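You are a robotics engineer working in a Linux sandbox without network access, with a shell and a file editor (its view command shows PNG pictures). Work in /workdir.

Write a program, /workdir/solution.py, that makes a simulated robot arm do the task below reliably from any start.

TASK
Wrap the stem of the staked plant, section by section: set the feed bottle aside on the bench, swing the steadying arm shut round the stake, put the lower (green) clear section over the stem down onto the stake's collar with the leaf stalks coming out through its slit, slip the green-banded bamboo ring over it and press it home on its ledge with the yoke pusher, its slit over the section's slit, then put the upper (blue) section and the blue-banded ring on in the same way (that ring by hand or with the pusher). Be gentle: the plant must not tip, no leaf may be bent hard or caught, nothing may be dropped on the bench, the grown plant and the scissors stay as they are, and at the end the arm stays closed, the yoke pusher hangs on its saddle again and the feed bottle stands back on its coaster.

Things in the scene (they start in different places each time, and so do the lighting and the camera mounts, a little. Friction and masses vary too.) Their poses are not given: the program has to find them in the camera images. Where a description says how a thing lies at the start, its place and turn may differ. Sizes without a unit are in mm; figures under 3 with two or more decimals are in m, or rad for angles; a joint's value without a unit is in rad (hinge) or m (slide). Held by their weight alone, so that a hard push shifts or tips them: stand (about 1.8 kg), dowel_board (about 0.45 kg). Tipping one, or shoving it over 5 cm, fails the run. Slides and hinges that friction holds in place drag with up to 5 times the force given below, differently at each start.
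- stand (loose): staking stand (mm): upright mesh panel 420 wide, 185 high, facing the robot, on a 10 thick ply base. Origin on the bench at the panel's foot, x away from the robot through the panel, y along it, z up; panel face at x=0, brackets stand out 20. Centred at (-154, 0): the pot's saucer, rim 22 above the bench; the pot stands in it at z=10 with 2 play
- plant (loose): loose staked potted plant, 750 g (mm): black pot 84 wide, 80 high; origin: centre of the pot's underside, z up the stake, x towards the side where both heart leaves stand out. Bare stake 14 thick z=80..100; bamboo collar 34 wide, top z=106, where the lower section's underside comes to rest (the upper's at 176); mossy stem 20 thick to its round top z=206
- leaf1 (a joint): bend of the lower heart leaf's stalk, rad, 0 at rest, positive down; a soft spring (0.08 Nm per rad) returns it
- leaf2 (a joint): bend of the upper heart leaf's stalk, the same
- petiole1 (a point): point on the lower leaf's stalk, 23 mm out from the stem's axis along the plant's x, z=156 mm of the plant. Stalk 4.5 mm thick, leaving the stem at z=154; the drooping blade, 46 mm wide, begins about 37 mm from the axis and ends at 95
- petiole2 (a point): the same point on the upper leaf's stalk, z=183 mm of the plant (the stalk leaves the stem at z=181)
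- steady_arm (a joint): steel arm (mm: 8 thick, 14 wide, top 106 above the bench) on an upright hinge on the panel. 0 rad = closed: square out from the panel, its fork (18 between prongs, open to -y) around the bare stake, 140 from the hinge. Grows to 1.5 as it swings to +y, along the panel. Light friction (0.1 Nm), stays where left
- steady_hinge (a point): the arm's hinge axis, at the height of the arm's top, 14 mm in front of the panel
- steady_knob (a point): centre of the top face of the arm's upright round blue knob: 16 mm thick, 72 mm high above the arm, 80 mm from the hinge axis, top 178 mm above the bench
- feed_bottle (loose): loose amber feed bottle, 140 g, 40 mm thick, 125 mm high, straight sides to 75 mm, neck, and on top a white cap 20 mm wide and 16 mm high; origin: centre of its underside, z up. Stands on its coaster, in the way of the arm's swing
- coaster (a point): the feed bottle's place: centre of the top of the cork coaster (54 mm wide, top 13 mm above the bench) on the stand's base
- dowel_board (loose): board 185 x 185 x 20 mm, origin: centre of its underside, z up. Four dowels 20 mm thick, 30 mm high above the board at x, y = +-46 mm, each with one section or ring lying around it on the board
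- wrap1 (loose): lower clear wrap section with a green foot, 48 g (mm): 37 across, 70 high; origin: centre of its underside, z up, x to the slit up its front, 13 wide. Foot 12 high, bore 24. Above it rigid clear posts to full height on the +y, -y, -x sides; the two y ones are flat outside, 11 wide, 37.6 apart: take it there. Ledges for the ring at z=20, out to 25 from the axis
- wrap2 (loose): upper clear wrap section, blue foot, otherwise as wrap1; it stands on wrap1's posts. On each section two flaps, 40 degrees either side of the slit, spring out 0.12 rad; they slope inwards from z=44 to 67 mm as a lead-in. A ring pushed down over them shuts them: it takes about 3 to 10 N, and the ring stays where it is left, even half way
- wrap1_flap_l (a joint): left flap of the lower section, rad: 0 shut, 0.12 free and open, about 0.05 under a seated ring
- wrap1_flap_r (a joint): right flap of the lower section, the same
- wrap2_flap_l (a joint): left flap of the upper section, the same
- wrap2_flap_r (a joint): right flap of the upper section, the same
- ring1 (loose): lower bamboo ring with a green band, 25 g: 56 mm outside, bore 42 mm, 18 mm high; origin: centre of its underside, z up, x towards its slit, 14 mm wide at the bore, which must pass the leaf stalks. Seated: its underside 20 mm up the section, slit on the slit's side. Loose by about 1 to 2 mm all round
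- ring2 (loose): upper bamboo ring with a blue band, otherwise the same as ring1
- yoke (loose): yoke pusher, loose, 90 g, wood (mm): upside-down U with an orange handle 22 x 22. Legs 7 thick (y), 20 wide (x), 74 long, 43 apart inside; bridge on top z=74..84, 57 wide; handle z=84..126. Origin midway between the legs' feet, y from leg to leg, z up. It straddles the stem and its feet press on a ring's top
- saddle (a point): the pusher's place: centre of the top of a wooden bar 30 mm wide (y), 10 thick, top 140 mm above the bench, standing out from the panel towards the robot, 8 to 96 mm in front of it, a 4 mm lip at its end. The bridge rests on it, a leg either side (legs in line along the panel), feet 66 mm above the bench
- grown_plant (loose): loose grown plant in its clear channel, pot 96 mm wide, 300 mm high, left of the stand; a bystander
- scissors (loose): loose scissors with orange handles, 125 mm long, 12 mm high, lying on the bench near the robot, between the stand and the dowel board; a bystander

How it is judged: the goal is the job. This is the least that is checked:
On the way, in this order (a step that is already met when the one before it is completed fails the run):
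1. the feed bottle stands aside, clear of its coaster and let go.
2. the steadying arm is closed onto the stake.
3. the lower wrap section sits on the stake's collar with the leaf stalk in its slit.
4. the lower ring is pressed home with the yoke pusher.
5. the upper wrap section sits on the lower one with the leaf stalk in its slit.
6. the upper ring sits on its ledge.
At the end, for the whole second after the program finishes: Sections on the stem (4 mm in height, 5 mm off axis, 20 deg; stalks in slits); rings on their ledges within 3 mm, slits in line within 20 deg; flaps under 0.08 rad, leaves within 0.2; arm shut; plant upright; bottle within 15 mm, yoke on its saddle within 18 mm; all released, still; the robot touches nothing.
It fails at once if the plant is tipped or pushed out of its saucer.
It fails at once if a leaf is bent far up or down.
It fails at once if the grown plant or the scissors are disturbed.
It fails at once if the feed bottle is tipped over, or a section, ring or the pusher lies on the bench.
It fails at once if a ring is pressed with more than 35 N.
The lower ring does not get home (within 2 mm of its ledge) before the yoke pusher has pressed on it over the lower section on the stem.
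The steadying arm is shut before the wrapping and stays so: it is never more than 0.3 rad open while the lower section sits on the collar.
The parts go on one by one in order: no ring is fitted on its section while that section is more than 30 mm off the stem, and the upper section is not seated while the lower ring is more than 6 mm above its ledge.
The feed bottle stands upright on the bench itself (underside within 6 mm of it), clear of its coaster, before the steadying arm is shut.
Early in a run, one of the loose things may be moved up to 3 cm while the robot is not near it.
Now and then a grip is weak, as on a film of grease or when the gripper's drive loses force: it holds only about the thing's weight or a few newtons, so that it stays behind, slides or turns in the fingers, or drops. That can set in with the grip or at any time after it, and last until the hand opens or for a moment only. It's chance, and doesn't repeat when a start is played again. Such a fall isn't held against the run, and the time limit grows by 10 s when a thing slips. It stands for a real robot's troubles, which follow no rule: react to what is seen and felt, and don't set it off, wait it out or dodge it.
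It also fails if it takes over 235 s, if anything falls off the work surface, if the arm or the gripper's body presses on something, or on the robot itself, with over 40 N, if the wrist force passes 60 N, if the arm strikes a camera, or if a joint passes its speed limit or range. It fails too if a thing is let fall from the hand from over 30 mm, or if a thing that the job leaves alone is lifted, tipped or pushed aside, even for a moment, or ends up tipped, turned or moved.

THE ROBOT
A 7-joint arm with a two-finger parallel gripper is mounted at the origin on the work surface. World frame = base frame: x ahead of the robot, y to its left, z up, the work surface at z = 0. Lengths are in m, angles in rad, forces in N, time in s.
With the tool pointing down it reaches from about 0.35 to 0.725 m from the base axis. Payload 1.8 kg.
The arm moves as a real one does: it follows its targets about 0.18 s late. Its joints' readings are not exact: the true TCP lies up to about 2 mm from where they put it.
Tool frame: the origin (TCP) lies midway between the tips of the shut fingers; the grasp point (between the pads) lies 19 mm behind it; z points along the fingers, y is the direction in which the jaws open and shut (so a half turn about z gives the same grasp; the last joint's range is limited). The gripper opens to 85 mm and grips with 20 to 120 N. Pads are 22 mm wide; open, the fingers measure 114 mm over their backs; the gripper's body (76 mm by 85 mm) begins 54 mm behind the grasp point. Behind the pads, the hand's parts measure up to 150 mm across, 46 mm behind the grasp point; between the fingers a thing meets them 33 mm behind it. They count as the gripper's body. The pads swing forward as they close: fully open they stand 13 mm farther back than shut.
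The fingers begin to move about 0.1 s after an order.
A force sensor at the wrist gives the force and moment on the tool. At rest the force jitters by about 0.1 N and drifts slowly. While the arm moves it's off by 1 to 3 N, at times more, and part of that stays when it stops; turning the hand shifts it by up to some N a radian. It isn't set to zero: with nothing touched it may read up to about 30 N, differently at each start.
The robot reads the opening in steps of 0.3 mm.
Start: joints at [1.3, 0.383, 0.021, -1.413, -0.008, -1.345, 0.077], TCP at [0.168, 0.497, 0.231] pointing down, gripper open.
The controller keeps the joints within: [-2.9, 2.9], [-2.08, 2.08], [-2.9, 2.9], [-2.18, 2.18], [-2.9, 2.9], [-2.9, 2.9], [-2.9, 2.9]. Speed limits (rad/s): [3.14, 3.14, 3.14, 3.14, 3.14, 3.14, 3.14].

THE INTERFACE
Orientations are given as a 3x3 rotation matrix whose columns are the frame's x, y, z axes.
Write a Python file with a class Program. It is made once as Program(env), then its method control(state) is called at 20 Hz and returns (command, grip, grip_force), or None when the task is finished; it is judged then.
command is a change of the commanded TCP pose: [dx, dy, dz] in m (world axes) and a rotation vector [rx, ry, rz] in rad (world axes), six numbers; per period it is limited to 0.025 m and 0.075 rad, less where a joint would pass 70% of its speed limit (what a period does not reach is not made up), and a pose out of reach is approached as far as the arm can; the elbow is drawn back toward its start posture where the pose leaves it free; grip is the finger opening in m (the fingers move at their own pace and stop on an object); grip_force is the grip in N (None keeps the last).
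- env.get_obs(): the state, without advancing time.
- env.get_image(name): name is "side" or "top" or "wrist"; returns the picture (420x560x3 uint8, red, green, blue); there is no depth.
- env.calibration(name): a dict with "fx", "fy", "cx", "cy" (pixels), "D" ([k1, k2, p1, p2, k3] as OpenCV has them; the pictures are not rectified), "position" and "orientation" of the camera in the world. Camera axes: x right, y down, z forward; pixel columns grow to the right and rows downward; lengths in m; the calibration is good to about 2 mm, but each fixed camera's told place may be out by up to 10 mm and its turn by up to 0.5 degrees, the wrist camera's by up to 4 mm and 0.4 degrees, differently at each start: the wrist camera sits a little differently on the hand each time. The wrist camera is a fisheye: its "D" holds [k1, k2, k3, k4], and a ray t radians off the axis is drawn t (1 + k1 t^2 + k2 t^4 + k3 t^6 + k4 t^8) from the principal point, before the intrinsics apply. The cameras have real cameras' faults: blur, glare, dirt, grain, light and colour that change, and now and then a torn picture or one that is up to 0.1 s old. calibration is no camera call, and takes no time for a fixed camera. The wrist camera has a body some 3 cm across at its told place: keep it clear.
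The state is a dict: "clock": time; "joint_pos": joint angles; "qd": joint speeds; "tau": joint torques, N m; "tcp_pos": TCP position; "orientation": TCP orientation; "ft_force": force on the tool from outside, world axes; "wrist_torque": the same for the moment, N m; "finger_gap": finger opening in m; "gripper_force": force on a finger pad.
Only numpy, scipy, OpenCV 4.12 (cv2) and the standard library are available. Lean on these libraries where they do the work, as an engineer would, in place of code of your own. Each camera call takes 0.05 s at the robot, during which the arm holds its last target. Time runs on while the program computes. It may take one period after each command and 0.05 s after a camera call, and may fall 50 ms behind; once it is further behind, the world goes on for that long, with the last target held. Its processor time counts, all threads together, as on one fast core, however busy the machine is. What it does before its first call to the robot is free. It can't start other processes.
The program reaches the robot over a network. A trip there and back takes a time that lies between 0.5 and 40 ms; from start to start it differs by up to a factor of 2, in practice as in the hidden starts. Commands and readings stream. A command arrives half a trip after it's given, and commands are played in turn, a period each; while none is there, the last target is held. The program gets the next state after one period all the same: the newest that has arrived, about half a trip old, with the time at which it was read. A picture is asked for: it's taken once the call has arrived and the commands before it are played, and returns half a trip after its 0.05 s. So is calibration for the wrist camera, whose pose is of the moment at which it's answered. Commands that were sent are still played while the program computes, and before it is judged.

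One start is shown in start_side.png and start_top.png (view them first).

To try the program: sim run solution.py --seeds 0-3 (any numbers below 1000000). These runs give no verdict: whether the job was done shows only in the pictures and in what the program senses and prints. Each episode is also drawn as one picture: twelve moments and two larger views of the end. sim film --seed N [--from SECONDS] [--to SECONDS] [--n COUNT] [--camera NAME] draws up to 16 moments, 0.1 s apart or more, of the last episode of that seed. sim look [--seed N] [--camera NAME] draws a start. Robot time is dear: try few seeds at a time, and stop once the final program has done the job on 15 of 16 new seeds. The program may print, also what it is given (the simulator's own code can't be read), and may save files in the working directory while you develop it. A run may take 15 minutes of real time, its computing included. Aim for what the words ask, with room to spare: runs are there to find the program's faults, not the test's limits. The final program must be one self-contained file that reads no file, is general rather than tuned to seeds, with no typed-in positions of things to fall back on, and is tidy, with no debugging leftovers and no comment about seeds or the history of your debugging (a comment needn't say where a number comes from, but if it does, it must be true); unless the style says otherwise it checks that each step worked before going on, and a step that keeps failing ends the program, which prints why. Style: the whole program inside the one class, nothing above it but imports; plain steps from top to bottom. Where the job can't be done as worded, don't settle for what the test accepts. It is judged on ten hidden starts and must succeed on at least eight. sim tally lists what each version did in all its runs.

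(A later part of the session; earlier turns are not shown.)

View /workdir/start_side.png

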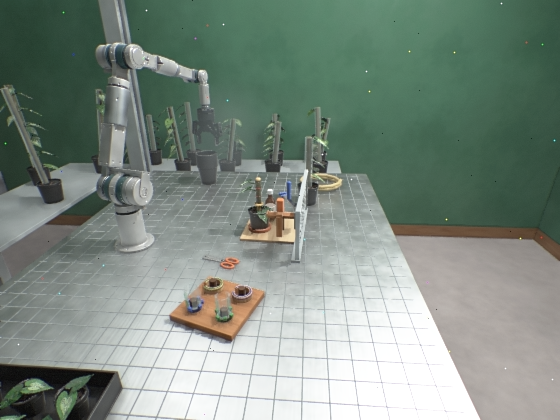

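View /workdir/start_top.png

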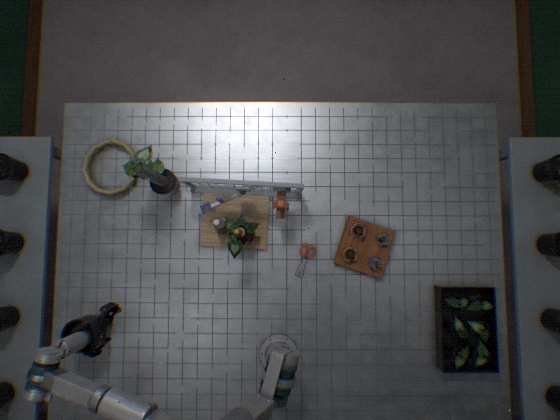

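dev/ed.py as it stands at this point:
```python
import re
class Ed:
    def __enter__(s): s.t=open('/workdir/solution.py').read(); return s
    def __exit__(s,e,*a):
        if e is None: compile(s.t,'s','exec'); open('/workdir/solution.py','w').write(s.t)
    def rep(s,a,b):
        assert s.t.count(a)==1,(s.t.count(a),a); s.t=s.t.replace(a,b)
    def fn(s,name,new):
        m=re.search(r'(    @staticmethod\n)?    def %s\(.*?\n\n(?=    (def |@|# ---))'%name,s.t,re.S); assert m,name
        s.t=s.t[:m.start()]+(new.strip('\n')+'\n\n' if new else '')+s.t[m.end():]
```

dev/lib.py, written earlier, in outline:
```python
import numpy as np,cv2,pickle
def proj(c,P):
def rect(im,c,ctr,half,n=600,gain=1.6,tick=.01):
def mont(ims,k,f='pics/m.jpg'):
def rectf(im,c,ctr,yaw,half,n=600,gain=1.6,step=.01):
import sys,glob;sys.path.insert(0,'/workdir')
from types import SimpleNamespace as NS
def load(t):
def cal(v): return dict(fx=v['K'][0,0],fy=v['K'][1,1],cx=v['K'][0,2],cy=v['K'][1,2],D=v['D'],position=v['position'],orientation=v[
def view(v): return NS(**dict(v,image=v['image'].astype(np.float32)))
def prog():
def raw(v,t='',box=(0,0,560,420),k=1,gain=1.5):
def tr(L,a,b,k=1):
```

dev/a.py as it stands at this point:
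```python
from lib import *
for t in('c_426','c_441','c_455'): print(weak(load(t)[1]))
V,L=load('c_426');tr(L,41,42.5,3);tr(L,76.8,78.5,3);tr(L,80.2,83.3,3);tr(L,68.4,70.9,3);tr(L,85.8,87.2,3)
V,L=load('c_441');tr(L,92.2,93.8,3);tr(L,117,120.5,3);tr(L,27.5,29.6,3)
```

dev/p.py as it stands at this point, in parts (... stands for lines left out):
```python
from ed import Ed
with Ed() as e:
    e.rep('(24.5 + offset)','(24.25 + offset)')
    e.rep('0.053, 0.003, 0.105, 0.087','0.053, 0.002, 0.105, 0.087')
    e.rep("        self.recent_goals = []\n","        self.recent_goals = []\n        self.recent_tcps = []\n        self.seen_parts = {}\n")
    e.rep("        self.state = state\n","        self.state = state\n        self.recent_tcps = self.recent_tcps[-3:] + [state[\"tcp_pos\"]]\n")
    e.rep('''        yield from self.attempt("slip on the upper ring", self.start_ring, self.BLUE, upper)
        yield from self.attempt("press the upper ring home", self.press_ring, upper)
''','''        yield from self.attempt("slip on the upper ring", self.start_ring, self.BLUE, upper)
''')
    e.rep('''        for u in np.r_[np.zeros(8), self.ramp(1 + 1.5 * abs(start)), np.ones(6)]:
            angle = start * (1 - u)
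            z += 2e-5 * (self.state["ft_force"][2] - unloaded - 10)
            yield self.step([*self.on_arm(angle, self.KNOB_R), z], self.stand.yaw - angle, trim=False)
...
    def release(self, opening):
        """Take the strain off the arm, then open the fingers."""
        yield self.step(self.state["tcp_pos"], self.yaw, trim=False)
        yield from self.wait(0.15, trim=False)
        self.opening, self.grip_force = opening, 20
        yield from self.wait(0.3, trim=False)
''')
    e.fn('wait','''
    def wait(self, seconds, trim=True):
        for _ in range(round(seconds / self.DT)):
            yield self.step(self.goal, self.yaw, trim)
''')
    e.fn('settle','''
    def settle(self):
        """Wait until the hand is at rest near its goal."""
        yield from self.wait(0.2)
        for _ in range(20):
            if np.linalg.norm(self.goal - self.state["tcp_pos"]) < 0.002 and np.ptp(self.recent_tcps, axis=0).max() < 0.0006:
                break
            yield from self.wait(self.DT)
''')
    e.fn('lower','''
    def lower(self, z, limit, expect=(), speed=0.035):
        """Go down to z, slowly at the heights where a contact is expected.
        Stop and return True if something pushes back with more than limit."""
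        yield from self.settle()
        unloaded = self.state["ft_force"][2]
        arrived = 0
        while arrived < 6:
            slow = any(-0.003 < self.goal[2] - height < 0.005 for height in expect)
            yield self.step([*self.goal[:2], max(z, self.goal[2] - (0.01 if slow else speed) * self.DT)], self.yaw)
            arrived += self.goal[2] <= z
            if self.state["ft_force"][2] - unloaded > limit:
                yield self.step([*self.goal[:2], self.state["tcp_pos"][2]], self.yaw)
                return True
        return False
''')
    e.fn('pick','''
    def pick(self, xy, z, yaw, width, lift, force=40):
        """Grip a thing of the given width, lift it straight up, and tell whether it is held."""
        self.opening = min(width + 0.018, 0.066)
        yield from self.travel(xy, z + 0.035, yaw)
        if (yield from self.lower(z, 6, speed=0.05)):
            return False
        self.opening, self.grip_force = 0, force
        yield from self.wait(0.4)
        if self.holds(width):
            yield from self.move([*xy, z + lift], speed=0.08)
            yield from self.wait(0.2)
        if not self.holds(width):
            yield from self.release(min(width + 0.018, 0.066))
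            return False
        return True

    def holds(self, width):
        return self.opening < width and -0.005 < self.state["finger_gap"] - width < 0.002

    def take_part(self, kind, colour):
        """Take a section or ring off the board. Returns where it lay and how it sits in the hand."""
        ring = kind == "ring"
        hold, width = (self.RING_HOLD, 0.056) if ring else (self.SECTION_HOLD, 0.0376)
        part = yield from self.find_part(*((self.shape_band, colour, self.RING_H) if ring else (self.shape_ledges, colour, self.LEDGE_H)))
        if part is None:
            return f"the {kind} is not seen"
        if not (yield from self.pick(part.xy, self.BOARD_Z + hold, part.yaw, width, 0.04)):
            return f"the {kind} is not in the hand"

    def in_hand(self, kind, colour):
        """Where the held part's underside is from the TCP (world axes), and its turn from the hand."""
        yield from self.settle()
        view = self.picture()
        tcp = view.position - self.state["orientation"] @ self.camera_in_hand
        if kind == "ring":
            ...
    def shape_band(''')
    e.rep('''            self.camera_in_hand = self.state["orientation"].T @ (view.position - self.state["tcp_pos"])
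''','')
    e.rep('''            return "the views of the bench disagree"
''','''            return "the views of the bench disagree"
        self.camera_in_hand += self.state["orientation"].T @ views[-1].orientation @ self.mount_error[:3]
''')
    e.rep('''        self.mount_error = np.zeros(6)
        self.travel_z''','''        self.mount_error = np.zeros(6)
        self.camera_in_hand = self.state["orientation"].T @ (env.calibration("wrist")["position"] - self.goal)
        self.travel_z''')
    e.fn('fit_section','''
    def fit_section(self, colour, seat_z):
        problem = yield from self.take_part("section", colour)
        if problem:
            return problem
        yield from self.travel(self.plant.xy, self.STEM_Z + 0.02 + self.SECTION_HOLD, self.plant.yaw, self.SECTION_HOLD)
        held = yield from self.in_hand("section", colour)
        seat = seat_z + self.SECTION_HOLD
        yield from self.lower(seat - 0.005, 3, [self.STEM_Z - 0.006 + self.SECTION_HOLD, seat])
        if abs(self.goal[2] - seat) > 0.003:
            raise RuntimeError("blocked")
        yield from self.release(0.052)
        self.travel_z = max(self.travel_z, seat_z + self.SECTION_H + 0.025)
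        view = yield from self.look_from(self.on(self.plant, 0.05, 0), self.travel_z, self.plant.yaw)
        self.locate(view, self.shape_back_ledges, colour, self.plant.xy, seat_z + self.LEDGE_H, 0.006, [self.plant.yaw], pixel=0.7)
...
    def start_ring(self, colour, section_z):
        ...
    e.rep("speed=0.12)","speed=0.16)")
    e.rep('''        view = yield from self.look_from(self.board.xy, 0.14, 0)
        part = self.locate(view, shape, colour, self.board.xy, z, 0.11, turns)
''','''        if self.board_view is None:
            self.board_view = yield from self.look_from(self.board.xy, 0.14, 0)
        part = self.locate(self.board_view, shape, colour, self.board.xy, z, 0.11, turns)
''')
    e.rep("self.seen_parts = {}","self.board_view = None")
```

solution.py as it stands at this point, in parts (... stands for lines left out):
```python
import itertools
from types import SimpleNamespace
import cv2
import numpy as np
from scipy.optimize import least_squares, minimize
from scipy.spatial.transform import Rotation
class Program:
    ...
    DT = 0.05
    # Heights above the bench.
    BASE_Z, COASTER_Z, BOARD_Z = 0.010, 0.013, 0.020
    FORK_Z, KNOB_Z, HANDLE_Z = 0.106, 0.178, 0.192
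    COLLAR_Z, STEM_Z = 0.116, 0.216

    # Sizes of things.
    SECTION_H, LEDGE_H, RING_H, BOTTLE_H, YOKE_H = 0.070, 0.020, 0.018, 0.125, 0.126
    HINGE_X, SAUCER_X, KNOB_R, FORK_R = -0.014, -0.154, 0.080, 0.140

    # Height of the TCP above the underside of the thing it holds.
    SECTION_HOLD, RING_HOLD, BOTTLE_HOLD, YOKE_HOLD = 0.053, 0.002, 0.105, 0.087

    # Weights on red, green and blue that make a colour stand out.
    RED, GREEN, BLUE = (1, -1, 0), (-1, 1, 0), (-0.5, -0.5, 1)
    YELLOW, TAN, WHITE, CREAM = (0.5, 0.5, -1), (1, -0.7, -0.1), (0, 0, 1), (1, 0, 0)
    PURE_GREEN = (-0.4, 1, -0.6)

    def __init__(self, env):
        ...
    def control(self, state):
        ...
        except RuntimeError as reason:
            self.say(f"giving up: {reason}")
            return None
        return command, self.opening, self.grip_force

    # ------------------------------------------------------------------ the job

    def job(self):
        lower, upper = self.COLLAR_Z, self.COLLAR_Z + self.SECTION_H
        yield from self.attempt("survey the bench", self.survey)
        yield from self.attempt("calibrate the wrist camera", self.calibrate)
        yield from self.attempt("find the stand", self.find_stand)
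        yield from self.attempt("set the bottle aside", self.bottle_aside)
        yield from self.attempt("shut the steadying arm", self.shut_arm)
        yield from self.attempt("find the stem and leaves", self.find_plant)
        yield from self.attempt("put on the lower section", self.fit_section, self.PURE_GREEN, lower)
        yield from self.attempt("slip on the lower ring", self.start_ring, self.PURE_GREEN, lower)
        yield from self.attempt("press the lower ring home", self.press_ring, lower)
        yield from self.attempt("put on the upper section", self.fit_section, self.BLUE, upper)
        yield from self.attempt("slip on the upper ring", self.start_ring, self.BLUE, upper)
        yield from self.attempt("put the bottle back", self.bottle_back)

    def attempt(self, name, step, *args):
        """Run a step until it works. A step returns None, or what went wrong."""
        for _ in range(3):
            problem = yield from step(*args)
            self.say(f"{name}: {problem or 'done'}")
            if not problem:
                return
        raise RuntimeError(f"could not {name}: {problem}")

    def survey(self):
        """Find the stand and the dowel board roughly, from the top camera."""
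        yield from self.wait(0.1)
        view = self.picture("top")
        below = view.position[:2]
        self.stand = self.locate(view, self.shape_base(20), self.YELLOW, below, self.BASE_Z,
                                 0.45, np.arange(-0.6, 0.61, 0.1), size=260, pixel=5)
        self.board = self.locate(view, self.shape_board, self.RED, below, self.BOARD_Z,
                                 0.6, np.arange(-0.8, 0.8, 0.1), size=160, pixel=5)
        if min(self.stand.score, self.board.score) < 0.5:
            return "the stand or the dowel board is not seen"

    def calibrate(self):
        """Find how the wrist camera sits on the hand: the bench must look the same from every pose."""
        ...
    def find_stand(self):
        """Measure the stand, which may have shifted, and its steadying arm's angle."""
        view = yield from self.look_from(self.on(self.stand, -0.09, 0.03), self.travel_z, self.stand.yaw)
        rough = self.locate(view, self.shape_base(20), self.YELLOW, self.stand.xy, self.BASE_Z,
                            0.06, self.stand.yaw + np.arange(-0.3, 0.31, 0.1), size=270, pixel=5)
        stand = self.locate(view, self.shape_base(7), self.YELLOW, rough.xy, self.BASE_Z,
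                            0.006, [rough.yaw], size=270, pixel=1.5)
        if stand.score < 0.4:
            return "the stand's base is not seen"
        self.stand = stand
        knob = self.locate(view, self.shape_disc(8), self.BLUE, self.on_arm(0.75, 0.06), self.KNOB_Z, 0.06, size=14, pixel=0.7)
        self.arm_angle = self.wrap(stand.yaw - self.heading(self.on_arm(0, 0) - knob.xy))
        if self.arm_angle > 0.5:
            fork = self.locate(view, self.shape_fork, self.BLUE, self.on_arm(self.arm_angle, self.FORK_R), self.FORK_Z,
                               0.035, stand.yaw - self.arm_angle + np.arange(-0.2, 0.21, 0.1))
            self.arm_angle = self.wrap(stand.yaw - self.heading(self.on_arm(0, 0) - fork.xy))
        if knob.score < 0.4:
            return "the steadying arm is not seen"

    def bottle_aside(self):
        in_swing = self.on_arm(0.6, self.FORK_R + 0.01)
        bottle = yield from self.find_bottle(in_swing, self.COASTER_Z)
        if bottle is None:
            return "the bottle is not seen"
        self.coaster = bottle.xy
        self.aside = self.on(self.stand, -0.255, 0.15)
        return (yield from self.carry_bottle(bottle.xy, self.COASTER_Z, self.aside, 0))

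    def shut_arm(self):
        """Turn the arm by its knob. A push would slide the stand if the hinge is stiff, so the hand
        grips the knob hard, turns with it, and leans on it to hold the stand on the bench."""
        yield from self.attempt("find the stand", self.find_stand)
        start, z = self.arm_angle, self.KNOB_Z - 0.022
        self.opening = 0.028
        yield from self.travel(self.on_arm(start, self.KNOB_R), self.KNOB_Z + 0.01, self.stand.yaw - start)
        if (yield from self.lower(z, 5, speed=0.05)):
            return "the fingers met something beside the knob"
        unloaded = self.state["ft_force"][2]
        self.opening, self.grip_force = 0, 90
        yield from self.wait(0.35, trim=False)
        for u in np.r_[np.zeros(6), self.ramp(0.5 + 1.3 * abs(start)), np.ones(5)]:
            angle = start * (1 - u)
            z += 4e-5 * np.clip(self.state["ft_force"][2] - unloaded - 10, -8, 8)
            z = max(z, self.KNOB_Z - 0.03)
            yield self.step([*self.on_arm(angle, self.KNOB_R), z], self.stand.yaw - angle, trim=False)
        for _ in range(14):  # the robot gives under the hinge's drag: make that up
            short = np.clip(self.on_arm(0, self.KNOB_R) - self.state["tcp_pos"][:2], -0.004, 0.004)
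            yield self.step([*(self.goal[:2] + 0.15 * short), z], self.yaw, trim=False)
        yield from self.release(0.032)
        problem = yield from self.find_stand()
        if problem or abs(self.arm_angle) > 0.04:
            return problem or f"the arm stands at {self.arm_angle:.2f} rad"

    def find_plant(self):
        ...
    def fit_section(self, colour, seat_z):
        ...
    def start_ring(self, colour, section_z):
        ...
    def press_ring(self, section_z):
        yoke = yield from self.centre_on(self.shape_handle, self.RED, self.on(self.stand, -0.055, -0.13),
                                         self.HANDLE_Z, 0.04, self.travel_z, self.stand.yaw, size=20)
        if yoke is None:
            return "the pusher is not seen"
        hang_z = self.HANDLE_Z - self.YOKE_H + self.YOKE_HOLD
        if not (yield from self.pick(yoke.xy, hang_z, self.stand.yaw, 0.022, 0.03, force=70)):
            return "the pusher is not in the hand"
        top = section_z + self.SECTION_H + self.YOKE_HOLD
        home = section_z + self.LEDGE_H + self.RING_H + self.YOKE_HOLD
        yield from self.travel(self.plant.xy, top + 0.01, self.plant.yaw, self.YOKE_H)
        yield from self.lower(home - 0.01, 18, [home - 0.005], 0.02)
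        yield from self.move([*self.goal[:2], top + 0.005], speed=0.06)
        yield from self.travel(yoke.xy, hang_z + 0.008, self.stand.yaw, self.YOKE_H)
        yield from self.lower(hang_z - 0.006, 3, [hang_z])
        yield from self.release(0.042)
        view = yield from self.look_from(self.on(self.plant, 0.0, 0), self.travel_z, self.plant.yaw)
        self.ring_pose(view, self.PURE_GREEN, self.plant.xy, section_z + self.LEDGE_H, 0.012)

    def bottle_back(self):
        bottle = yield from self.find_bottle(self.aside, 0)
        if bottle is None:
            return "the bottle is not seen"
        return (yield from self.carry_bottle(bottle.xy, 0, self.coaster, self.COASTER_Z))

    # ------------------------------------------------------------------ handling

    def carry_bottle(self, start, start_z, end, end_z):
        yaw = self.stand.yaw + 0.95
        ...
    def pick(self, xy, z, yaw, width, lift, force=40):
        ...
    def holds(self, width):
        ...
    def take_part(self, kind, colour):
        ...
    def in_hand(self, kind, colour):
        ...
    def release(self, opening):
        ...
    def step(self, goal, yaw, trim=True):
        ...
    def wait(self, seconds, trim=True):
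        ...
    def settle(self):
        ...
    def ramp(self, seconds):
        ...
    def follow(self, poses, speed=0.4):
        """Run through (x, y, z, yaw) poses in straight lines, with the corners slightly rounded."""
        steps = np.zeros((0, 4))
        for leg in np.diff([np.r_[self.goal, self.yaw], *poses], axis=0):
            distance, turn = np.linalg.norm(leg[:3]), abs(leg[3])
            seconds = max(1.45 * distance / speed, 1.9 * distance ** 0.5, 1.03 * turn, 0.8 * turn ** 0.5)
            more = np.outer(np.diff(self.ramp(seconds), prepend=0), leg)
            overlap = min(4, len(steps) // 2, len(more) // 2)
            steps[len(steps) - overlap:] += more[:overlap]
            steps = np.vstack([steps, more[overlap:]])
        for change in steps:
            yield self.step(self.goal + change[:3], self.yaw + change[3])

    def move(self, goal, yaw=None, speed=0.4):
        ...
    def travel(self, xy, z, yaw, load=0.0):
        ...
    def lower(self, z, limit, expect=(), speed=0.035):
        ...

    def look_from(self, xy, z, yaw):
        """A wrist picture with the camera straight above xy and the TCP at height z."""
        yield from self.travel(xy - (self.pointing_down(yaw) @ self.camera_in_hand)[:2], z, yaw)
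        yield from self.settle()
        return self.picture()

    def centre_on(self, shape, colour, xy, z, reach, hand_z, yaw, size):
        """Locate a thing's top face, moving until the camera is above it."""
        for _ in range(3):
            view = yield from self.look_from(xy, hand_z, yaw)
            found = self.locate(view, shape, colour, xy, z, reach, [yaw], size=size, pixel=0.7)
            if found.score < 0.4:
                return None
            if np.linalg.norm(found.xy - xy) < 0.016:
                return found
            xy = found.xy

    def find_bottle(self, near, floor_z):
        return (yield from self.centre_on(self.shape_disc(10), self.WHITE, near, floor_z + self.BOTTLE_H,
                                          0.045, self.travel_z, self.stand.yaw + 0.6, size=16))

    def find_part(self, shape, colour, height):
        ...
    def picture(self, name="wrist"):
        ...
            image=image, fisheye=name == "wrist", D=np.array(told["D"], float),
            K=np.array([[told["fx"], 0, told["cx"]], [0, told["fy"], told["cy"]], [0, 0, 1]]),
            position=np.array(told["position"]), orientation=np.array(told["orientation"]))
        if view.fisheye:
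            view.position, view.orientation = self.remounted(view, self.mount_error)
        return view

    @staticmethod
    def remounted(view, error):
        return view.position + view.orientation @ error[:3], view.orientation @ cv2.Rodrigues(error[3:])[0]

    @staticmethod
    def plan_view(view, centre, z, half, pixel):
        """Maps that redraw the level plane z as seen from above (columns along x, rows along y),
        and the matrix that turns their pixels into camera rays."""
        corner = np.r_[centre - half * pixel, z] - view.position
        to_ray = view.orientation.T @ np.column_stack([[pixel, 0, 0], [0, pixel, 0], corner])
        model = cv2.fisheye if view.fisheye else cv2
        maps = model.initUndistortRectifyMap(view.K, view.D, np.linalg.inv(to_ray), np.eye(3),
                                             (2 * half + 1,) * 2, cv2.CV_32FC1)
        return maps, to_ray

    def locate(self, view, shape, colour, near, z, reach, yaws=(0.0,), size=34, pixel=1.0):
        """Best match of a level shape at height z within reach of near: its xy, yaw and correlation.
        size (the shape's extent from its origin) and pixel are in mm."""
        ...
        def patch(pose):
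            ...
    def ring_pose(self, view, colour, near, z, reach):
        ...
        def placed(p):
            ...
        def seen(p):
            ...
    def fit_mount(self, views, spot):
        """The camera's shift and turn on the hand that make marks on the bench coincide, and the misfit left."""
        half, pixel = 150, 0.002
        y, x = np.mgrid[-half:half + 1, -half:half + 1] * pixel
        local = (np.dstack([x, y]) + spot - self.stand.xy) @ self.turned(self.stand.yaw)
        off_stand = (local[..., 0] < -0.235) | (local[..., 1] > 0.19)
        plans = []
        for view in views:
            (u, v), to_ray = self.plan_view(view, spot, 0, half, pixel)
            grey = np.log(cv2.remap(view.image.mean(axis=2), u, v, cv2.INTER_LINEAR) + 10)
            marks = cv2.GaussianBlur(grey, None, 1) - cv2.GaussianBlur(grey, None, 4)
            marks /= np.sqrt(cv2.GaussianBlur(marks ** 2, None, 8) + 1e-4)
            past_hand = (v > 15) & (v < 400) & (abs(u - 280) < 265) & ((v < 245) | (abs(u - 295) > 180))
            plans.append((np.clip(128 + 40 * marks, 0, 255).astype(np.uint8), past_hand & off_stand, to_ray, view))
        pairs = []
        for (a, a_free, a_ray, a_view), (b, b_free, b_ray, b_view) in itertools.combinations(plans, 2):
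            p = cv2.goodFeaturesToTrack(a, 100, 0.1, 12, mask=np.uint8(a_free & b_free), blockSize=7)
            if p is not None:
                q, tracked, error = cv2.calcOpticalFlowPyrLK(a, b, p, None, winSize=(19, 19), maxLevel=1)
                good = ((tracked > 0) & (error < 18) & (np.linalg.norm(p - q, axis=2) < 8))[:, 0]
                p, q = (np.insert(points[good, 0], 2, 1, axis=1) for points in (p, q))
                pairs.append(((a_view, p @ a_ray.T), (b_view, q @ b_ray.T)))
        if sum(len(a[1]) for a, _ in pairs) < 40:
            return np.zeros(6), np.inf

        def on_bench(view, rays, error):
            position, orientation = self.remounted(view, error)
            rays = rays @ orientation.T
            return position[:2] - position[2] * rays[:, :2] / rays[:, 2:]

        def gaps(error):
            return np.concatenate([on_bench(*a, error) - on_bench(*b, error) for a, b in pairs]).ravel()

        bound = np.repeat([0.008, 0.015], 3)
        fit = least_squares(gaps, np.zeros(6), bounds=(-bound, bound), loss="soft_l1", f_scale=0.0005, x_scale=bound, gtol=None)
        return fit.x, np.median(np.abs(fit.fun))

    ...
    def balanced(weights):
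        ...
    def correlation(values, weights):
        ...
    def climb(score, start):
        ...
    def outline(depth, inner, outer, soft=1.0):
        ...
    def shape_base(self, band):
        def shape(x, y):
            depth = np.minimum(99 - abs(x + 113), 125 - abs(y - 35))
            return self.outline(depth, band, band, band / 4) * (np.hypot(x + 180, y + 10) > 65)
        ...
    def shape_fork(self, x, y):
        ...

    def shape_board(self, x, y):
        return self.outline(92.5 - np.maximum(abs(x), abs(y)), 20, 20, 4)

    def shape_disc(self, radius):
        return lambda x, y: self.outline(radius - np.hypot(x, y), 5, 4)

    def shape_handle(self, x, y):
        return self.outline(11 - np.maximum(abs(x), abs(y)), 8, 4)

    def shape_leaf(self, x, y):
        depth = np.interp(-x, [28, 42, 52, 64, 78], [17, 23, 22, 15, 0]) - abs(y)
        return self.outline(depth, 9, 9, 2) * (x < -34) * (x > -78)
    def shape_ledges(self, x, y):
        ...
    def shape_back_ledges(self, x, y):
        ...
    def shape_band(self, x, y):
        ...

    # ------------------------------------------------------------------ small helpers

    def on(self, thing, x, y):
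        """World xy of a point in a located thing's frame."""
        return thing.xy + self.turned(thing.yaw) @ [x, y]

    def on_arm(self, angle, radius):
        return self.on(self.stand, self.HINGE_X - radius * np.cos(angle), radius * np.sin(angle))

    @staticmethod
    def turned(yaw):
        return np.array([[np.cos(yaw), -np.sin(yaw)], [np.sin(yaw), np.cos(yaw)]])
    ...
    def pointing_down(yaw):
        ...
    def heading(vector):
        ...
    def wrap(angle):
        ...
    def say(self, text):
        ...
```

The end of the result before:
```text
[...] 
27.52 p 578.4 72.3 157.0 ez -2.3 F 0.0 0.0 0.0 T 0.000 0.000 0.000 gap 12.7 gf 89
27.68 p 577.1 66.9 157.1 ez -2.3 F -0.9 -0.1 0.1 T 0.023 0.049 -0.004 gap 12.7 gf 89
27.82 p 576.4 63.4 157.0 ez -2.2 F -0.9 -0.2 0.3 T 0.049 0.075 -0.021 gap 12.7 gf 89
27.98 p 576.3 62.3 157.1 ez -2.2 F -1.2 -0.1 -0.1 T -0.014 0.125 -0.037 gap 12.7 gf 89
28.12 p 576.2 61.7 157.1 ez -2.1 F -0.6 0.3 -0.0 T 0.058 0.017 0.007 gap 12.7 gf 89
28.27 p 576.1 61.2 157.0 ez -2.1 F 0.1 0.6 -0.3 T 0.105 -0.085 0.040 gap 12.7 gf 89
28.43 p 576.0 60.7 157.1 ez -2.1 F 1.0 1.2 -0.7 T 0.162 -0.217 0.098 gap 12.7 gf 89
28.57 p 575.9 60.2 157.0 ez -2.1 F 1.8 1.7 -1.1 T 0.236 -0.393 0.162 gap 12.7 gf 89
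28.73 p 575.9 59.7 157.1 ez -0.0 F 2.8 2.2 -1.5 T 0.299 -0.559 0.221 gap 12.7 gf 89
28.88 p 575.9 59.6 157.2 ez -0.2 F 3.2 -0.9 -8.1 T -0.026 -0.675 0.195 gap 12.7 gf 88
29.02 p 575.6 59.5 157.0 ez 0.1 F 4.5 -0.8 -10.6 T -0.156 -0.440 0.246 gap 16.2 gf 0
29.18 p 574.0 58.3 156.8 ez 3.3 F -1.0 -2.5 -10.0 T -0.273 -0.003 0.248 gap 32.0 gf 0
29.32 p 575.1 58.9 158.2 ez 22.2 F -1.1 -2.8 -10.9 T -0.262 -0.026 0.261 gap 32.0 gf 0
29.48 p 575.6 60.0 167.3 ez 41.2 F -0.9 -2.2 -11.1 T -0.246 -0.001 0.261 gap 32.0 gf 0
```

```bash
cd /workdir; cat > dev/p.py <<'E'
from ed import Ed
with Ed() as e:
    e.rep('''    # Height of the TCP above the underside of the thing it holds.
    SECTION_HOLD, RING_HOLD, BOTTLE_HOLD, YOKE_HOLD = 0.053, 0.002, 0.105, 0.087
''','''    # Height of the TCP above the underside of the thing it holds.
    BOTTLE_HOLD, YOKE_HOLD = 0.105, 0.087
''')
    e.rep("    HINGE_X, SAUCER_X","    SECTION_W, RING_W, CAP_W, HANDLE_W = 0.0376, 0.056, 0.020, 0.022\n    HINGE_X, SAUCER_X")
    e.rep('''        try:
            command''','''        if self.opening == 0 and state["finger_gap"] > 0.015:
            self.last_held = np.array(state["tcp_pos"][:2])
        try:
            command''')
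    e.rep("        self.board_view = None\n","        self.board_view = self.bottle_xy = self.saddle = None\n        self.yoke_on_plant = self.ring_pressed = False\n")
    e.fn('job','''
    def job(self):
        lower_section, lower_ring = self.describe_parts(self.PURE_GREEN, self.COLLAR_Z)
        upper_section, upper_ring = self.describe_parts(self.BLUE, self.COLLAR_Z + self.SECTION_H)
        yield from self.attempt("survey the bench", self.survey)
        yield from self.attempt("calibrate the wrist camera", self.calibrate)
        yield from self.attempt("find the stand", self.find_stand)
        yield from self.attempt("set the bottle aside", self.bottle_aside)
        yield from self.attempt("find the coaster", self.find_coaster)
        yield from self.attempt("shut the steadying arm", self.shut_arm)
        yield from self.attempt("find the stem and leaves", self.find_plant)
        yield from self.attempt("put on the lower section", self.put_on, lower_section)
        yield from self.attempt("slip on the lower ring", self.put_on, lower_ring)
        yield from self.attempt("press the lower ring home", self.press_with_yoke, lower_ring)
        yield from self.attempt("put on the upper section", self.put_on, upper_section)
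        yield from self.attempt("put on the upper ring", self.put_on, upper_ring)
        yield from self.attempt("put the bottle back", self.bottle_back)

    def describe_parts(self, colour, z):
        """The section that rests at height z, and its ring. mark is the height of a part's coloured
        face and hold that of the TCP, above its underside; entry and seat are the heights of its
        underside where it starts onto the plant and where the hand leaves it."""
        top = z + self.SECTION_H
        low = top < self.STEM_Z  # the stem stands out above, and keeps the hand from going deep
        section = SimpleNamespace(is_ring=False, colour=colour, shape=self.shape_ledges, width=self.SECTION_W,
                                  mark=self.LEDGE_H, hold=0.053 if low else 0.04, entry=self.STEM_Z - 0.006,
                                  seat=z, part_way=False, push=3, top=top, home=None, carried=False)
        ring = SimpleNamespace(is_ring=True, colour=colour, shape=self.shape_band, width=self.RING_W,
                               mark=self.RING_H, hold=0.002, entry=top - 0.002,
                               seat=top - 0.018 if low else z + self.LEDGE_H, part_way=low, push=12 if low else 17,
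                               top=top, home=None, carried=False)
        return section, ring
''')
    e.rep("for _ in range(3):\n            problem = yield from step","for _ in range(5):\n            problem = yield from step")
    e.rep("        self.stand = stand\n","        self.stand, self.stand_view = stand, view\n")
    e.rep('''            return "the steadying arm is not seen"
''','''            return "the steadying arm is not seen"
        self.knob_xy = knob.xy
''')
    e.rep("abs(y - 35))","abs(y - 34.2))")
    e.rep("1.03 * turn","1.1 * turn")
    e.fn('bottle_aside','''
    def bottle_aside(self):
        if self.bottle_xy is None:
            bottle = yield from self.find_bottle(self.on_arm(0.6, self.FORK_R + 0.01), self.COASTER_Z)
            if bottle is None:
                return "the bottle is not seen in the arm's way"
            self.bottle_xy, self.bottle_seen = bottle.xy, True
            self.coaster = self.within(self.stand, bottle.xy)
        return (yield from self.carry_bottle(self.on(self.stand, -0.255, 0.15)))  # just off the stand's base

    def find_coaster(self):
        """Centre the bottle's place on the bare coaster. If the cork doesn't show, it stays where the bottle stood."""
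        problem = yield from self.find_stand()
        if problem:
            return problem
        cork = self.locate(self.stand_view, self.shape_coaster, self.RED, self.on(self.stand, *self.coaster),
                           self.COASTER_Z, 0.035, [self.stand.yaw])
        if cork.score > 0.6:
            self.coaster = self.within(self.stand, cork.xy)
''')
    e.rep('''    def shape_handle(''','''    def shape_coaster(self, x, y):
        return self.shape_disc(27)(x, y) * (y > -5)  # the pot hides the other side

    def shape_handle(''')
    e.rep('''bench."""
        yield from self.attempt("find the stand", self.find_stand)
''','''bench."""
''')
    e.rep('''            return "the fingers met something beside the knob"''','''            yield from self.find_stand()
            return "the fingers met something beside the knob"''')
    e.fn('fit_section','''
    def put_on(self, part):
        """Put a section or ring on the plant. One that an earlier try left askew there is taken as it sits."""
        left = (yield from self.find_on_stem(part)) if part.carried else None
        if left and self.is_placed(part, left, False):
            return self.note_placed(part, left)
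        if left:
            z = max(left.z + part.hold, self.STEM_Z - 0.048)
            problem = yield from self.pick(left.xy, z, left.yaw, part.width, 0.004)
        else:
            problem = yield from self.fetch(part)
        if problem:
            return problem
        part.carried, felt_home = True, False
        held = yield from self.in_hand(part)
        if self.holds(part.width):
            if not left and (held.score < 0.35 or abs(held.pitch) > 0.15 or held.stand_moved):
                yield from self.put_back(part, held)
                return "the stand has moved" if held.stand_moved else "it turned in the fingers"
            height = yield from self.thread(part, held)
            if height > part.seat + 0.015 and self.holds(part.width) and (height > part.entry - 0.005 or not part.is_ring):
                yield from self.put_back(part, held)
                return "it caught on the way down"
            felt_home = abs(height - part.seat) < 0.002
        yield from self.release(part.width + 0.013)
        self.travel_z = max(self.travel_z, part.top + 0.025)
        found = yield from self.find_on_stem(part)
        if found is None:
            part.carried = False
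            return "it slipped out of the hand"
        if not self.is_placed(part, found, felt_home):
            return "it sits too high or askew"
        return self.note_placed(part, found)

    def is_placed(self, part, found, felt_home):
        """Heights are seen less well than they are felt, and a section's less well than a ring's."""
        allowed = 0.012 if part.part_way else 0.006 if felt_home or not part.is_ring else 0.0025
        return found.z - part.seat < allowed and abs(found.yaw - self.plant.yaw) < 0.15

    def note_placed(self, part, found):
        if not part.is_ring:
            self.section_xy = found.xy
''')
    e.fn('start_ring','')
    e.fn('press_ring','''
    def press_with_yoke(self, ring):
        ledge = self.COLLAR_Z + self.LEDGE_H
        hang_z = self.HANDLE_Z - self.YOKE_H + self.YOKE_HOLD
        home_z = ledge + self.RING_H + self.YOKE_HOLD
        clear_z = ring.top + self.YOKE_H - 0.01
        if self.yoke_on_plant:
            yoke = yield from self.centre_on(self.shape_handle, self.RED, self.plant.xy, ledge + self.RING_H + self.YOKE_H,
                                             0.02, clear_z + 0.04, self.plant.yaw)
            if yoke is None:
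                raise RuntimeError("the pusher has fallen off the plant")
            self.opening = 0.04
            yield from self.travel(yoke.xy, clear_z, self.plant.yaw, self.YOKE_H)
            problem = yield from self.grip(home_z + 0.005, self.HANDLE_W, 0.004, force=70)
        else:
            yoke = yield from self.find_yoke()
            if yoke is None:
                return "the pusher is not on its saddle"
            self.saddle = yoke.xy if self.saddle is None else self.saddle
            problem = yield from self.pick(yoke.xy, hang_z, self.stand.yaw, self.HANDLE_W, 0.06, force=70)
            if not problem:
                yield from self.travel(self.section_xy, clear_z, self.plant.yaw, self.YOKE_H - 0.02)
        if problem:
            return problem

        pressed_z = np.inf
        if self.holds(self.HANDLE_W):
            if (yield from self.lower(home_z - 0.012, 18, [home_z - 0.005], 0.022)):
                pressed_z = self.goal[2]
            yield from self.move([*self.goal[:2], clear_z], speed=0.07)
        if self.holds(self.HANDLE_W):
            yield from self.travel(self.saddle, hang_z + 0.035, self.stand.yaw, self.YOKE_H - 0.02)
        if self.holds(self.HANDLE_W):
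            yield from self.lower(hang_z - 0.008, 3, [hang_z], 0.05)
            pressed_z -= np.clip(self.goal[2] - hang_z, -0.003, 0.04)  # how far it has slid in the fingers
        self.ring_pressed = self.ring_pressed or pressed_z < home_z + 0.0015
        self.yoke_on_plant = np.linalg.norm(self.last_held - self.plant.xy) < 0.02
        yield from self.release(0.04)
        if self.yoke_on_plant:
            yield from self.move([*self.goal[:2], clear_z + 0.04])
            return "the pusher stayed on the plant"

        yoke = yield from self.find_yoke()
        if yoke is None or np.linalg.norm(yoke.xy - self.saddle) > 0.008:
            return "the pusher does not hang in its place"
        found = yield from self.find_on_stem(ring, ledge)
        if not self.ring_pressed or found is None or found.z > ledge + 0.007:
            return "the ring is not home"
        if abs(found.yaw - self.plant.yaw) > 0.35:
            raise RuntimeError("the lower ring has turned out of line, below the hand's reach")
''')
    e.fn('bottle_back','''
    def bottle_back(self):
        self.bottle_seen = False
        return (yield from self.carry_bottle(self.on(self.stand, *self.coaster)))
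''')
    e.fn('carry_bottle','''
    def carry_bottle(self, end):
        """Carry the bottle by its cap, just above the base, with the jaws turned away from the plant."""
        if not self.bottle_seen:
            bottle = yield from self.find_bottle(self.bottle_xy, self.floor(self.bottle_xy))
            if bottle is None:
                return "the bottle is not seen standing"
            self.bottle_xy = bottle.xy
        start_z, end_z = (self.floor(xy) + self.BOTTLE_HOLD for xy in (self.bottle_xy, end))
        lift = self.COASTER_Z + self.BOTTLE_HOLD + (0.01 if end_z > start_z else 0.006) - start_z
        problem = yield from self.pick(self.bottle_xy, start_z, self.stand.yaw + 0.95, self.CAP_W, lift)
        self.bottle_seen = False
        if problem:
            return problem
        yield from self.as_long_as(lambda: self.holds(self.CAP_W), self.move([*end, self.goal[2]], speed=0.13))
        if self.holds(self.CAP_W):
            yield from self.lower(end_z - 0.006, 2.5, [end_z])
        self.bottle_xy = self.last_held
        yield from self.release(0.04)
        bottle = yield from self.find_bottle(self.bottle_xy, self.floor(self.bottle_xy))
        if bottle:
            self.bottle_xy, self.bottle_seen = bottle.xy, True
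        if bottle is None or np.linalg.norm(bottle.xy - end) > 0.006:
            return "the bottle does not stand where it should"

    def fetch(self, part):
        """Take a section or ring from where it lies and bring it above the stem."""
        found = yield from self.find_part(part)
        if found is None:
            return "it is not seen upright and within reach"
        part.home = part.home or found
        problem = yield from self.pick(found.xy, self.floor(found.xy) + part.hold, found.yaw, part.width, 0.04)
        if problem:
            return problem
        load = 0 if part.is_ring else self.SECTION_H - 0.02
        above = max(self.STEM_Z, part.entry) + 0.025 + load
        yield from self.travel(self.plant.xy, above, self.plant.yaw, load)

    def thread(self, part, held):
        """Lower the held part onto the plant, trying beside the spot if it catches as it enters.
        Returns the height at which its underside stopped."""
        axis = (self.section_xy if part.is_ring else self.plant.xy) - held.xy
        entry, seat = part.entry - held.z, part.seat - held.z
        give = 0 if part.part_way else part.push / 3000  # the robot gives about 1 mm for 3 N
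        bottom, expect = (seat, [entry]) if part.part_way else (seat - give - 0.005, [entry, seat - give])
        if not part.is_ring:
            bottom = min(bottom, part.seat + part.hold - 0.006)
        start = self.goal[2] - 0.01 if self.goal[2] > entry + 0.02 else self.goal[2]
        for shift in 0.0017 * np.array([(0, 0), (-1, 0), (1, 0), (0, 1), (0, -1)]):
            yield from self.move([*(axis + self.turned(self.plant.yaw) @ shift), start], self.plant.yaw - held.yaw)
            yield from self.lower(max(bottom, self.STEM_Z - 0.053), part.push, expect, 0.028 if part.is_ring else 0.035)
            if abs(self.goal[2] - entry) > 0.007 or not self.holds(part.width):
                break
            start = self.goal[2] + 0.007
            yield from self.move([*self.goal[:2], start])
        return self.goal[2] + held.z

    def put_back(self, part, held):
        """Set a ring down round its dowel or a section between the dowels, and measure the plant anew."""
        xy, yaw = (part.home.xy, part.home.yaw) if part.is_ring else (self.board.xy, self.board.yaw)
        yield from self.move([*self.goal[:2], self.travel_z + part.hold], speed=0.08)
        yield from self.travel(xy, self.BOARD_Z + part.hold + 0.04, yaw, part.hold)
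        yield from self.lower(self.BOARD_Z + part.hold - 0.003, 3, [self.BOARD_Z - held.z])
        yield from self.release(part.width + 0.01)
        part.carried, self.board_view = False, None
        yield from self.attempt("find the stand", self.find_stand)
        if not part.is_ring:
            yield from self.attempt("find the stem and leaves", self.find_plant)
''')
    e.fn('pick','''
    def pick(self, xy, z, yaw, width, lift, force=40):
        self.opening = min(width + 0.018, 0.066)
        yield from self.travel(xy, z + 0.04, yaw)
        return (yield from self.grip(z, width, lift, force))

    def grip(self, z, width, lift, force):
        """Go down to z, grip a thing of the given width and lift it straight up.
        If the grip feels weak, set the thing down again. Returns None, or what went wrong."""
        opening = self.opening

        def firm():
            return self.holds(width) and self.state["gripper_force"] > force / 2

        if (yield from self.lower(z, 6, speed=0.05)):
            return "the fingers met something on the way down"
        self.opening, self.grip_force = 0, force
        yield from self.wait(0.45, trim=False)
        yield from self.as_long_as(firm, self.move([*self.goal[:2], z + lift], speed=0.08))
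        if firm():
            return None
        if self.goal[2] > z + 0.001 and self.holds(width):
            self.recent_goals = []
            yield self.step([*self.goal[:2], self.goal[2] - min(0.02, self.goal[2] - self.state["tcp_pos"][2])], self.yaw, trim=False)
            yield from self.as_long_as(lambda: self.holds(width), self.lower(z, 3, [z]))
            if self.holds(width) and self.goal[2] > z + 0.025:
                return None  # it rests on top of its dowel: not a place to let go
        yield from self.release(opening)
        return "the grip did not hold"
''')
    e.fn('take_part','')
    e.fn('in_hand','')
    e.rep('''    def settle(self):''','''    @staticmethod
    def as_long_as(condition, motion):
        while condition() and (command := next(motion, None)) is not None:
            yield command

    def settle(self):''')
    e.rep("            self.recent_goals = []\n            yield self.step([*self.goal[:2], self.goal[2] - min(0.02, self.goal[2] - self.state[\"tcp_pos\"][2])], self.yaw, trim=False)","            yield self.halt()")
    e.rep('''        yield self.step(self.state["tcp_pos"], self.yaw, trim=False)
''','''        yield self.halt(sideways=True)
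''')
    e.rep('''    def wait(self''','''    def halt(self, sideways=False):
        """The command that takes the goal back to where the hand is."""
        back = (self.state["tcp_pos"] - self.goal) * [sideways, sideways, 1]
        return self.step(self.goal + back / max(1, np.linalg.norm(back) / 0.02), self.yaw, trim=False)

    def wait(self''')
    e.fn('lower','''
    def lower(self, z, limit, expect=(), speed=0.035):
        """Go down to z, slowly at the heights where a contact is expected.
        Stop and return True if something pushes back with more than limit."""
        yield from self.settle()
        unloaded = self.state["ft_force"][2]
        arrived, touched = 0, False
        while arrived < 6:
            slow = any(-0.003 < self.goal[2] - height < 0.005 for height in expect)
            next_z = max(z, self.goal[2] - (0.01 if slow else speed) * self.DT)
            yield self.step([*self.goal[:2], next_z], self.yaw, trim=not touched)
            push = self.state["ft_force"][2] - unloaded
            arrived, touched = arrived + (next_z == z), touched or push > 1.5
            if push > limit:
                yield self.halt()
                return True
        return False
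''')
    e.rep("hand_z, yaw, size):","hand_z, yaw):");e.rep("[yaw], size=size, pixel=0.7)\n            if found.score < 0.4","[yaw], size=18, pixel=0.7)\n            if found.score < 0.5")
    e.rep('''self.stand.yaw + 0.6, size=16))
''','''self.stand.yaw + 0.6))

    def find_yoke(self):
        beside_base = self.on(self.stand, -0.055, -0.13)
        return (yield from self.centre_on(self.shape_handle, self.RED, beside_base, self.HANDLE_Z,
                                          0.045, self.travel_z, self.stand.yaw))
''')
    e.fn('find_part','''
    def find_part(self, part):
        """Find an upright section or ring: on the board, or else where it may have fallen."""
        turns = np.arange(-np.pi, np.pi, np.pi / 24)
        for place in ("as last seen", "board", "fallen"):
            if place == "board":
                self.board_view = yield from self.look_from(self.board.xy, 0.14, 0)
                board = self.locate(self.board_view, self.shape_board, self.RED, self.board.xy, self.BOARD_Z,
                                    0.06, self.board.yaw + np.arange(-0.3, 0.31, 0.1), size=160, pixel=3)
                self.board = board if board.score > 0.5 else self.board
            if self.board_view is None:
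                continue
            if place == "fallen":
                view = yield from self.look_from(self.last_held, self.travel_z, 0)
                found = self.locate(view, part.shape, part.colour, self.last_held, part.mark, 0.22, turns, pixel=1.5)
            else:
                found = self.locate(self.board_view, part.shape, part.colour, self.board.xy, self.BOARD_Z + part.mark, 0.11, turns)
            for _ in range(3):
                if found.score < 0.45 or not self.has_room(found.xy):
                    break
                view = yield from self.look_from(found.xy, 0.115 if self.floor(found.xy) == self.BOARD_Z else self.travel_z,
                                                 self.wrist_yaw(found))
                before = found
                found = self.locate(view, part.shape, part.colour, found.xy, self.floor(found.xy) + part.mark, 0.02, turns)
                if found.score > 0.6 and np.linalg.norm(found.xy - before.xy) < 0.008 and abs(self.wrap(found.yaw - before.yaw)) < 0.2:
                    found.yaw = self.wrist_yaw(found)
                    return found

    def in_hand(self, part):
        """Where the held part's underside is from the TCP (world axes), and its turn from the hand."""
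        yield from self.settle()
        view = self.picture()
        tcp = view.position - self.state["orientation"] @ self.camera_in_hand
        z = tcp[2] - part.hold
        if part.is_ring:
            held = self.ring_pose(view, part.colour, tcp[:2], z, 0.012)
        else:
            held = self.locate(view, self.shape_back_ledges, part.colour, tcp[:2], z + part.mark, 0.016, [self.yaw], pixel=0.7)
            # A section that seems nearer the camera has slid down between the pads.
            nearer, across = self.turned(-self.yaw) @ (held.xy - tcp[:2])
            slid = nearer * (view.position[2] - z - part.mark) / (self.camera_in_hand[0] - nearer) if nearer > 0.0015 else 0
            held.xy = tcp[:2] + self.turned(self.yaw) @ [min(nearer + 0.001, 0), 0]
            held.z, held.pitch, held.score = z - slid, 0, held.score * (abs(across) < 0.003)
        held.xy, held.z, held.yaw = held.xy - tcp[:2], held.z - tcp[2], held.yaw - self.yaw
        knob = self.locate(view, self.shape_disc(8), self.BLUE, self.knob_xy, self.KNOB_Z, 0.012, size=14, pixel=0.7)
        held.stand_moved = np.linalg.norm(knob.xy - self.knob_xy) > 0.005
        return held

    def find_on_stem(self, part, z=None):
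        """The pose of a part on the plant: at height z (its seat, if not given), or else at any height."""
        z = part.seat if z is None else z
        view = yield from self.look_from(self.on(self.plant, 0.055, 0), self.travel_z, self.plant.yaw)
        turns = self.plant.yaw + np.arange(-0.45, 0.46, 0.15)

        def at(height):
            if part.is_ring:
                found = self.ring_pose(view, part.colour, self.plant.xy, height, 0.008)
            else:
                found = self.locate(view, self.shape_back_ledges, part.colour, self.plant.xy, height + part.mark, 0.003, turns, pixel=0.7)
                found.z = height
            found.score *= np.linalg.norm(found.xy - self.plant.xy) < (0.008 if part.is_ring else 0.004)
            return found

        found = at(z)
        if found.score < 0.6:
            heights = np.arange(part.top - self.SECTION_H, part.entry + 0.01, 0.01)
            found = max([found, *map(at, heights)], key=lambda f: f.score - 4 * min(abs(f.z - z), 0.02))
        return found if found.score > 0.5 else None
''')
    e.rep('''    def on_arm(self''','''    def within(self, thing, xy):
        """A world xy in a located thing's frame."""
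        return (xy - thing.xy) @ self.turned(thing.yaw)

    def floor(self, xy):
        """Height of what a thing at xy stands on."""
        x, y = self.within(self.stand, xy)
        if np.abs(self.within(self.board, xy)).max() < 0.0925:
            return self.BOARD_Z
        if np.linalg.norm([x, y] - self.coaster) < 0.027:
            return self.COASTER_Z
        return self.BASE_Z if self.base_depth(1000 * x, 1000 * y) > 0 else 0.0

    def has_room(self, xy):
        """Whether the hand can go down to the bench at xy, clear of the plant and the panel."""
        x, y = self.within(self.stand, xy)
        return 0.3 < np.linalg.norm(xy) < 0.78 and np.linalg.norm(xy - self.plant.xy) > 0.1 and (x < -0.07 or abs(y) > 0.24)

    def wrist_yaw(self, thing):
        """The hand's yaw for taking a thing, kept within the last joint's range."""
        outward = self.heading(thing.xy)
        return outward + np.clip(self.wrap(thing.yaw - outward), -2.6, 2.6)

    def on_arm(self''')
    e.rep("local = (np.dstack([x, y]) + spot - self.stand.xy) @ self.turned(self.stand.yaw)","local = self.within(self.stand, np.dstack([x, y]) + spot)")
    e.fn('shape_base','''
    @staticmethod
    def base_depth(x, y):
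        """Depth inside the outline of the stand's ply base, as measured in pictures."""
        return np.minimum(99 - abs(x + 113), 125 - abs(y - 34.2))

    def shape_base(self, band):
        return lambda x, y: self.outline(self.base_depth(x, y), band, band, band / 4) * (np.hypot(x + 180, y + 10) > 65)
''')
E
python3 dev/p.py; cat > dev/a.py <<'E'
from lib import *
P=prog();ims=[]
for t in('b_','c_426','c_441','c_455'):
    V,L=load(t);v=V[8];st=NS(**v['found'][1][3]);b=V[6]['found'][0][3]['xy']
    r=P.locate(view(v),P.shape_coaster,P.RED,b,.013,.035,[st.yaw]);print(P.within(st,r.xy),P.within(st,b),r.score,r.yaw)
    ims.append(rectf(v['image'],cal(v),(*r.xy,.013),st.yaw,.05,350))
    k=V[9]['found'][2][3]['xy']
    for v in V[12:]:
        if v['state']['gripper_force']>1:
            r=P.locate(view(v),P.shape_disc(8),P.BLUE,k,.178,.012,size=14,pixel=.7);print('  knob',(r.xy-k)*1e3,r.score)
        if v.get('found') and v['found'][0][0]=='shape_handle': print('  yoke',P.within(st,v['found'][0][3]['xy']))
for t in('c_426','c_441'):
    V,L=load(t);ims+=[raw(V[i],i,(180,70,380,270),1.75) for i in (-9,-3)]
mont(ims,4)
E
python3 dev/a.py
```

View /workdir/pics/m.jpg

```text
[-0.1368  0.0794] [-0.1404  0.0887] 0.8785141110420227 0.15452044671064336
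  knob [-11.9 -11.9] 0.0
  knob [ 0.4957 -0.8969] 0.8721898794174194
  knob [-11.9 -11.9] 0.0
  knob [ 1.2484 -0.3791] 0.8817926049232483
[-0.1369  0.0791] [-0.1375  0.0814] 0.55522221326828 -1.8536467222928619
  knob [ 0.0648 -0.5682] 0.8445525765419006
  knob [ 0.1912 -0.4509] 0.839357316493988
  yoke [-0.0617 -0.1322]
  knob [ 0.3304 -0.9155] 0.8367795944213867
  knob [ 0.6189 -0.5822] 0.8486953377723694
[-0.1371  0.08  ] [-0.1358  0.081 ] 0.8960773944854736 0.3645650315784753
  knob [ 0.9554 -0.42  ] 0.8633607625961304
  knob [ 0.548  -0.5612] 0.8561716675758362
  yoke [-0.063  -0.1326]
  knob [ 0.2632 -0.2877] 0.8725596070289612
  knob [ 0.0864 -0.4666] 0.8845076560974121
[-0.1362  0.0797] [-0.1434  0.0884] 0.7365465760231018 -0.0033978652725399038
  knob [ 0.3692 -0.4737] 0.8410346508026123
  knob [ 1.0136 -0.4303] 0.849869430065155
  yoke [-0.0622 -0.1337]
  knob [ 0.4343 -0.8866] 0.847174882888794
  knob [ 1.4026 -0.6941] 0.8459631204605103
```

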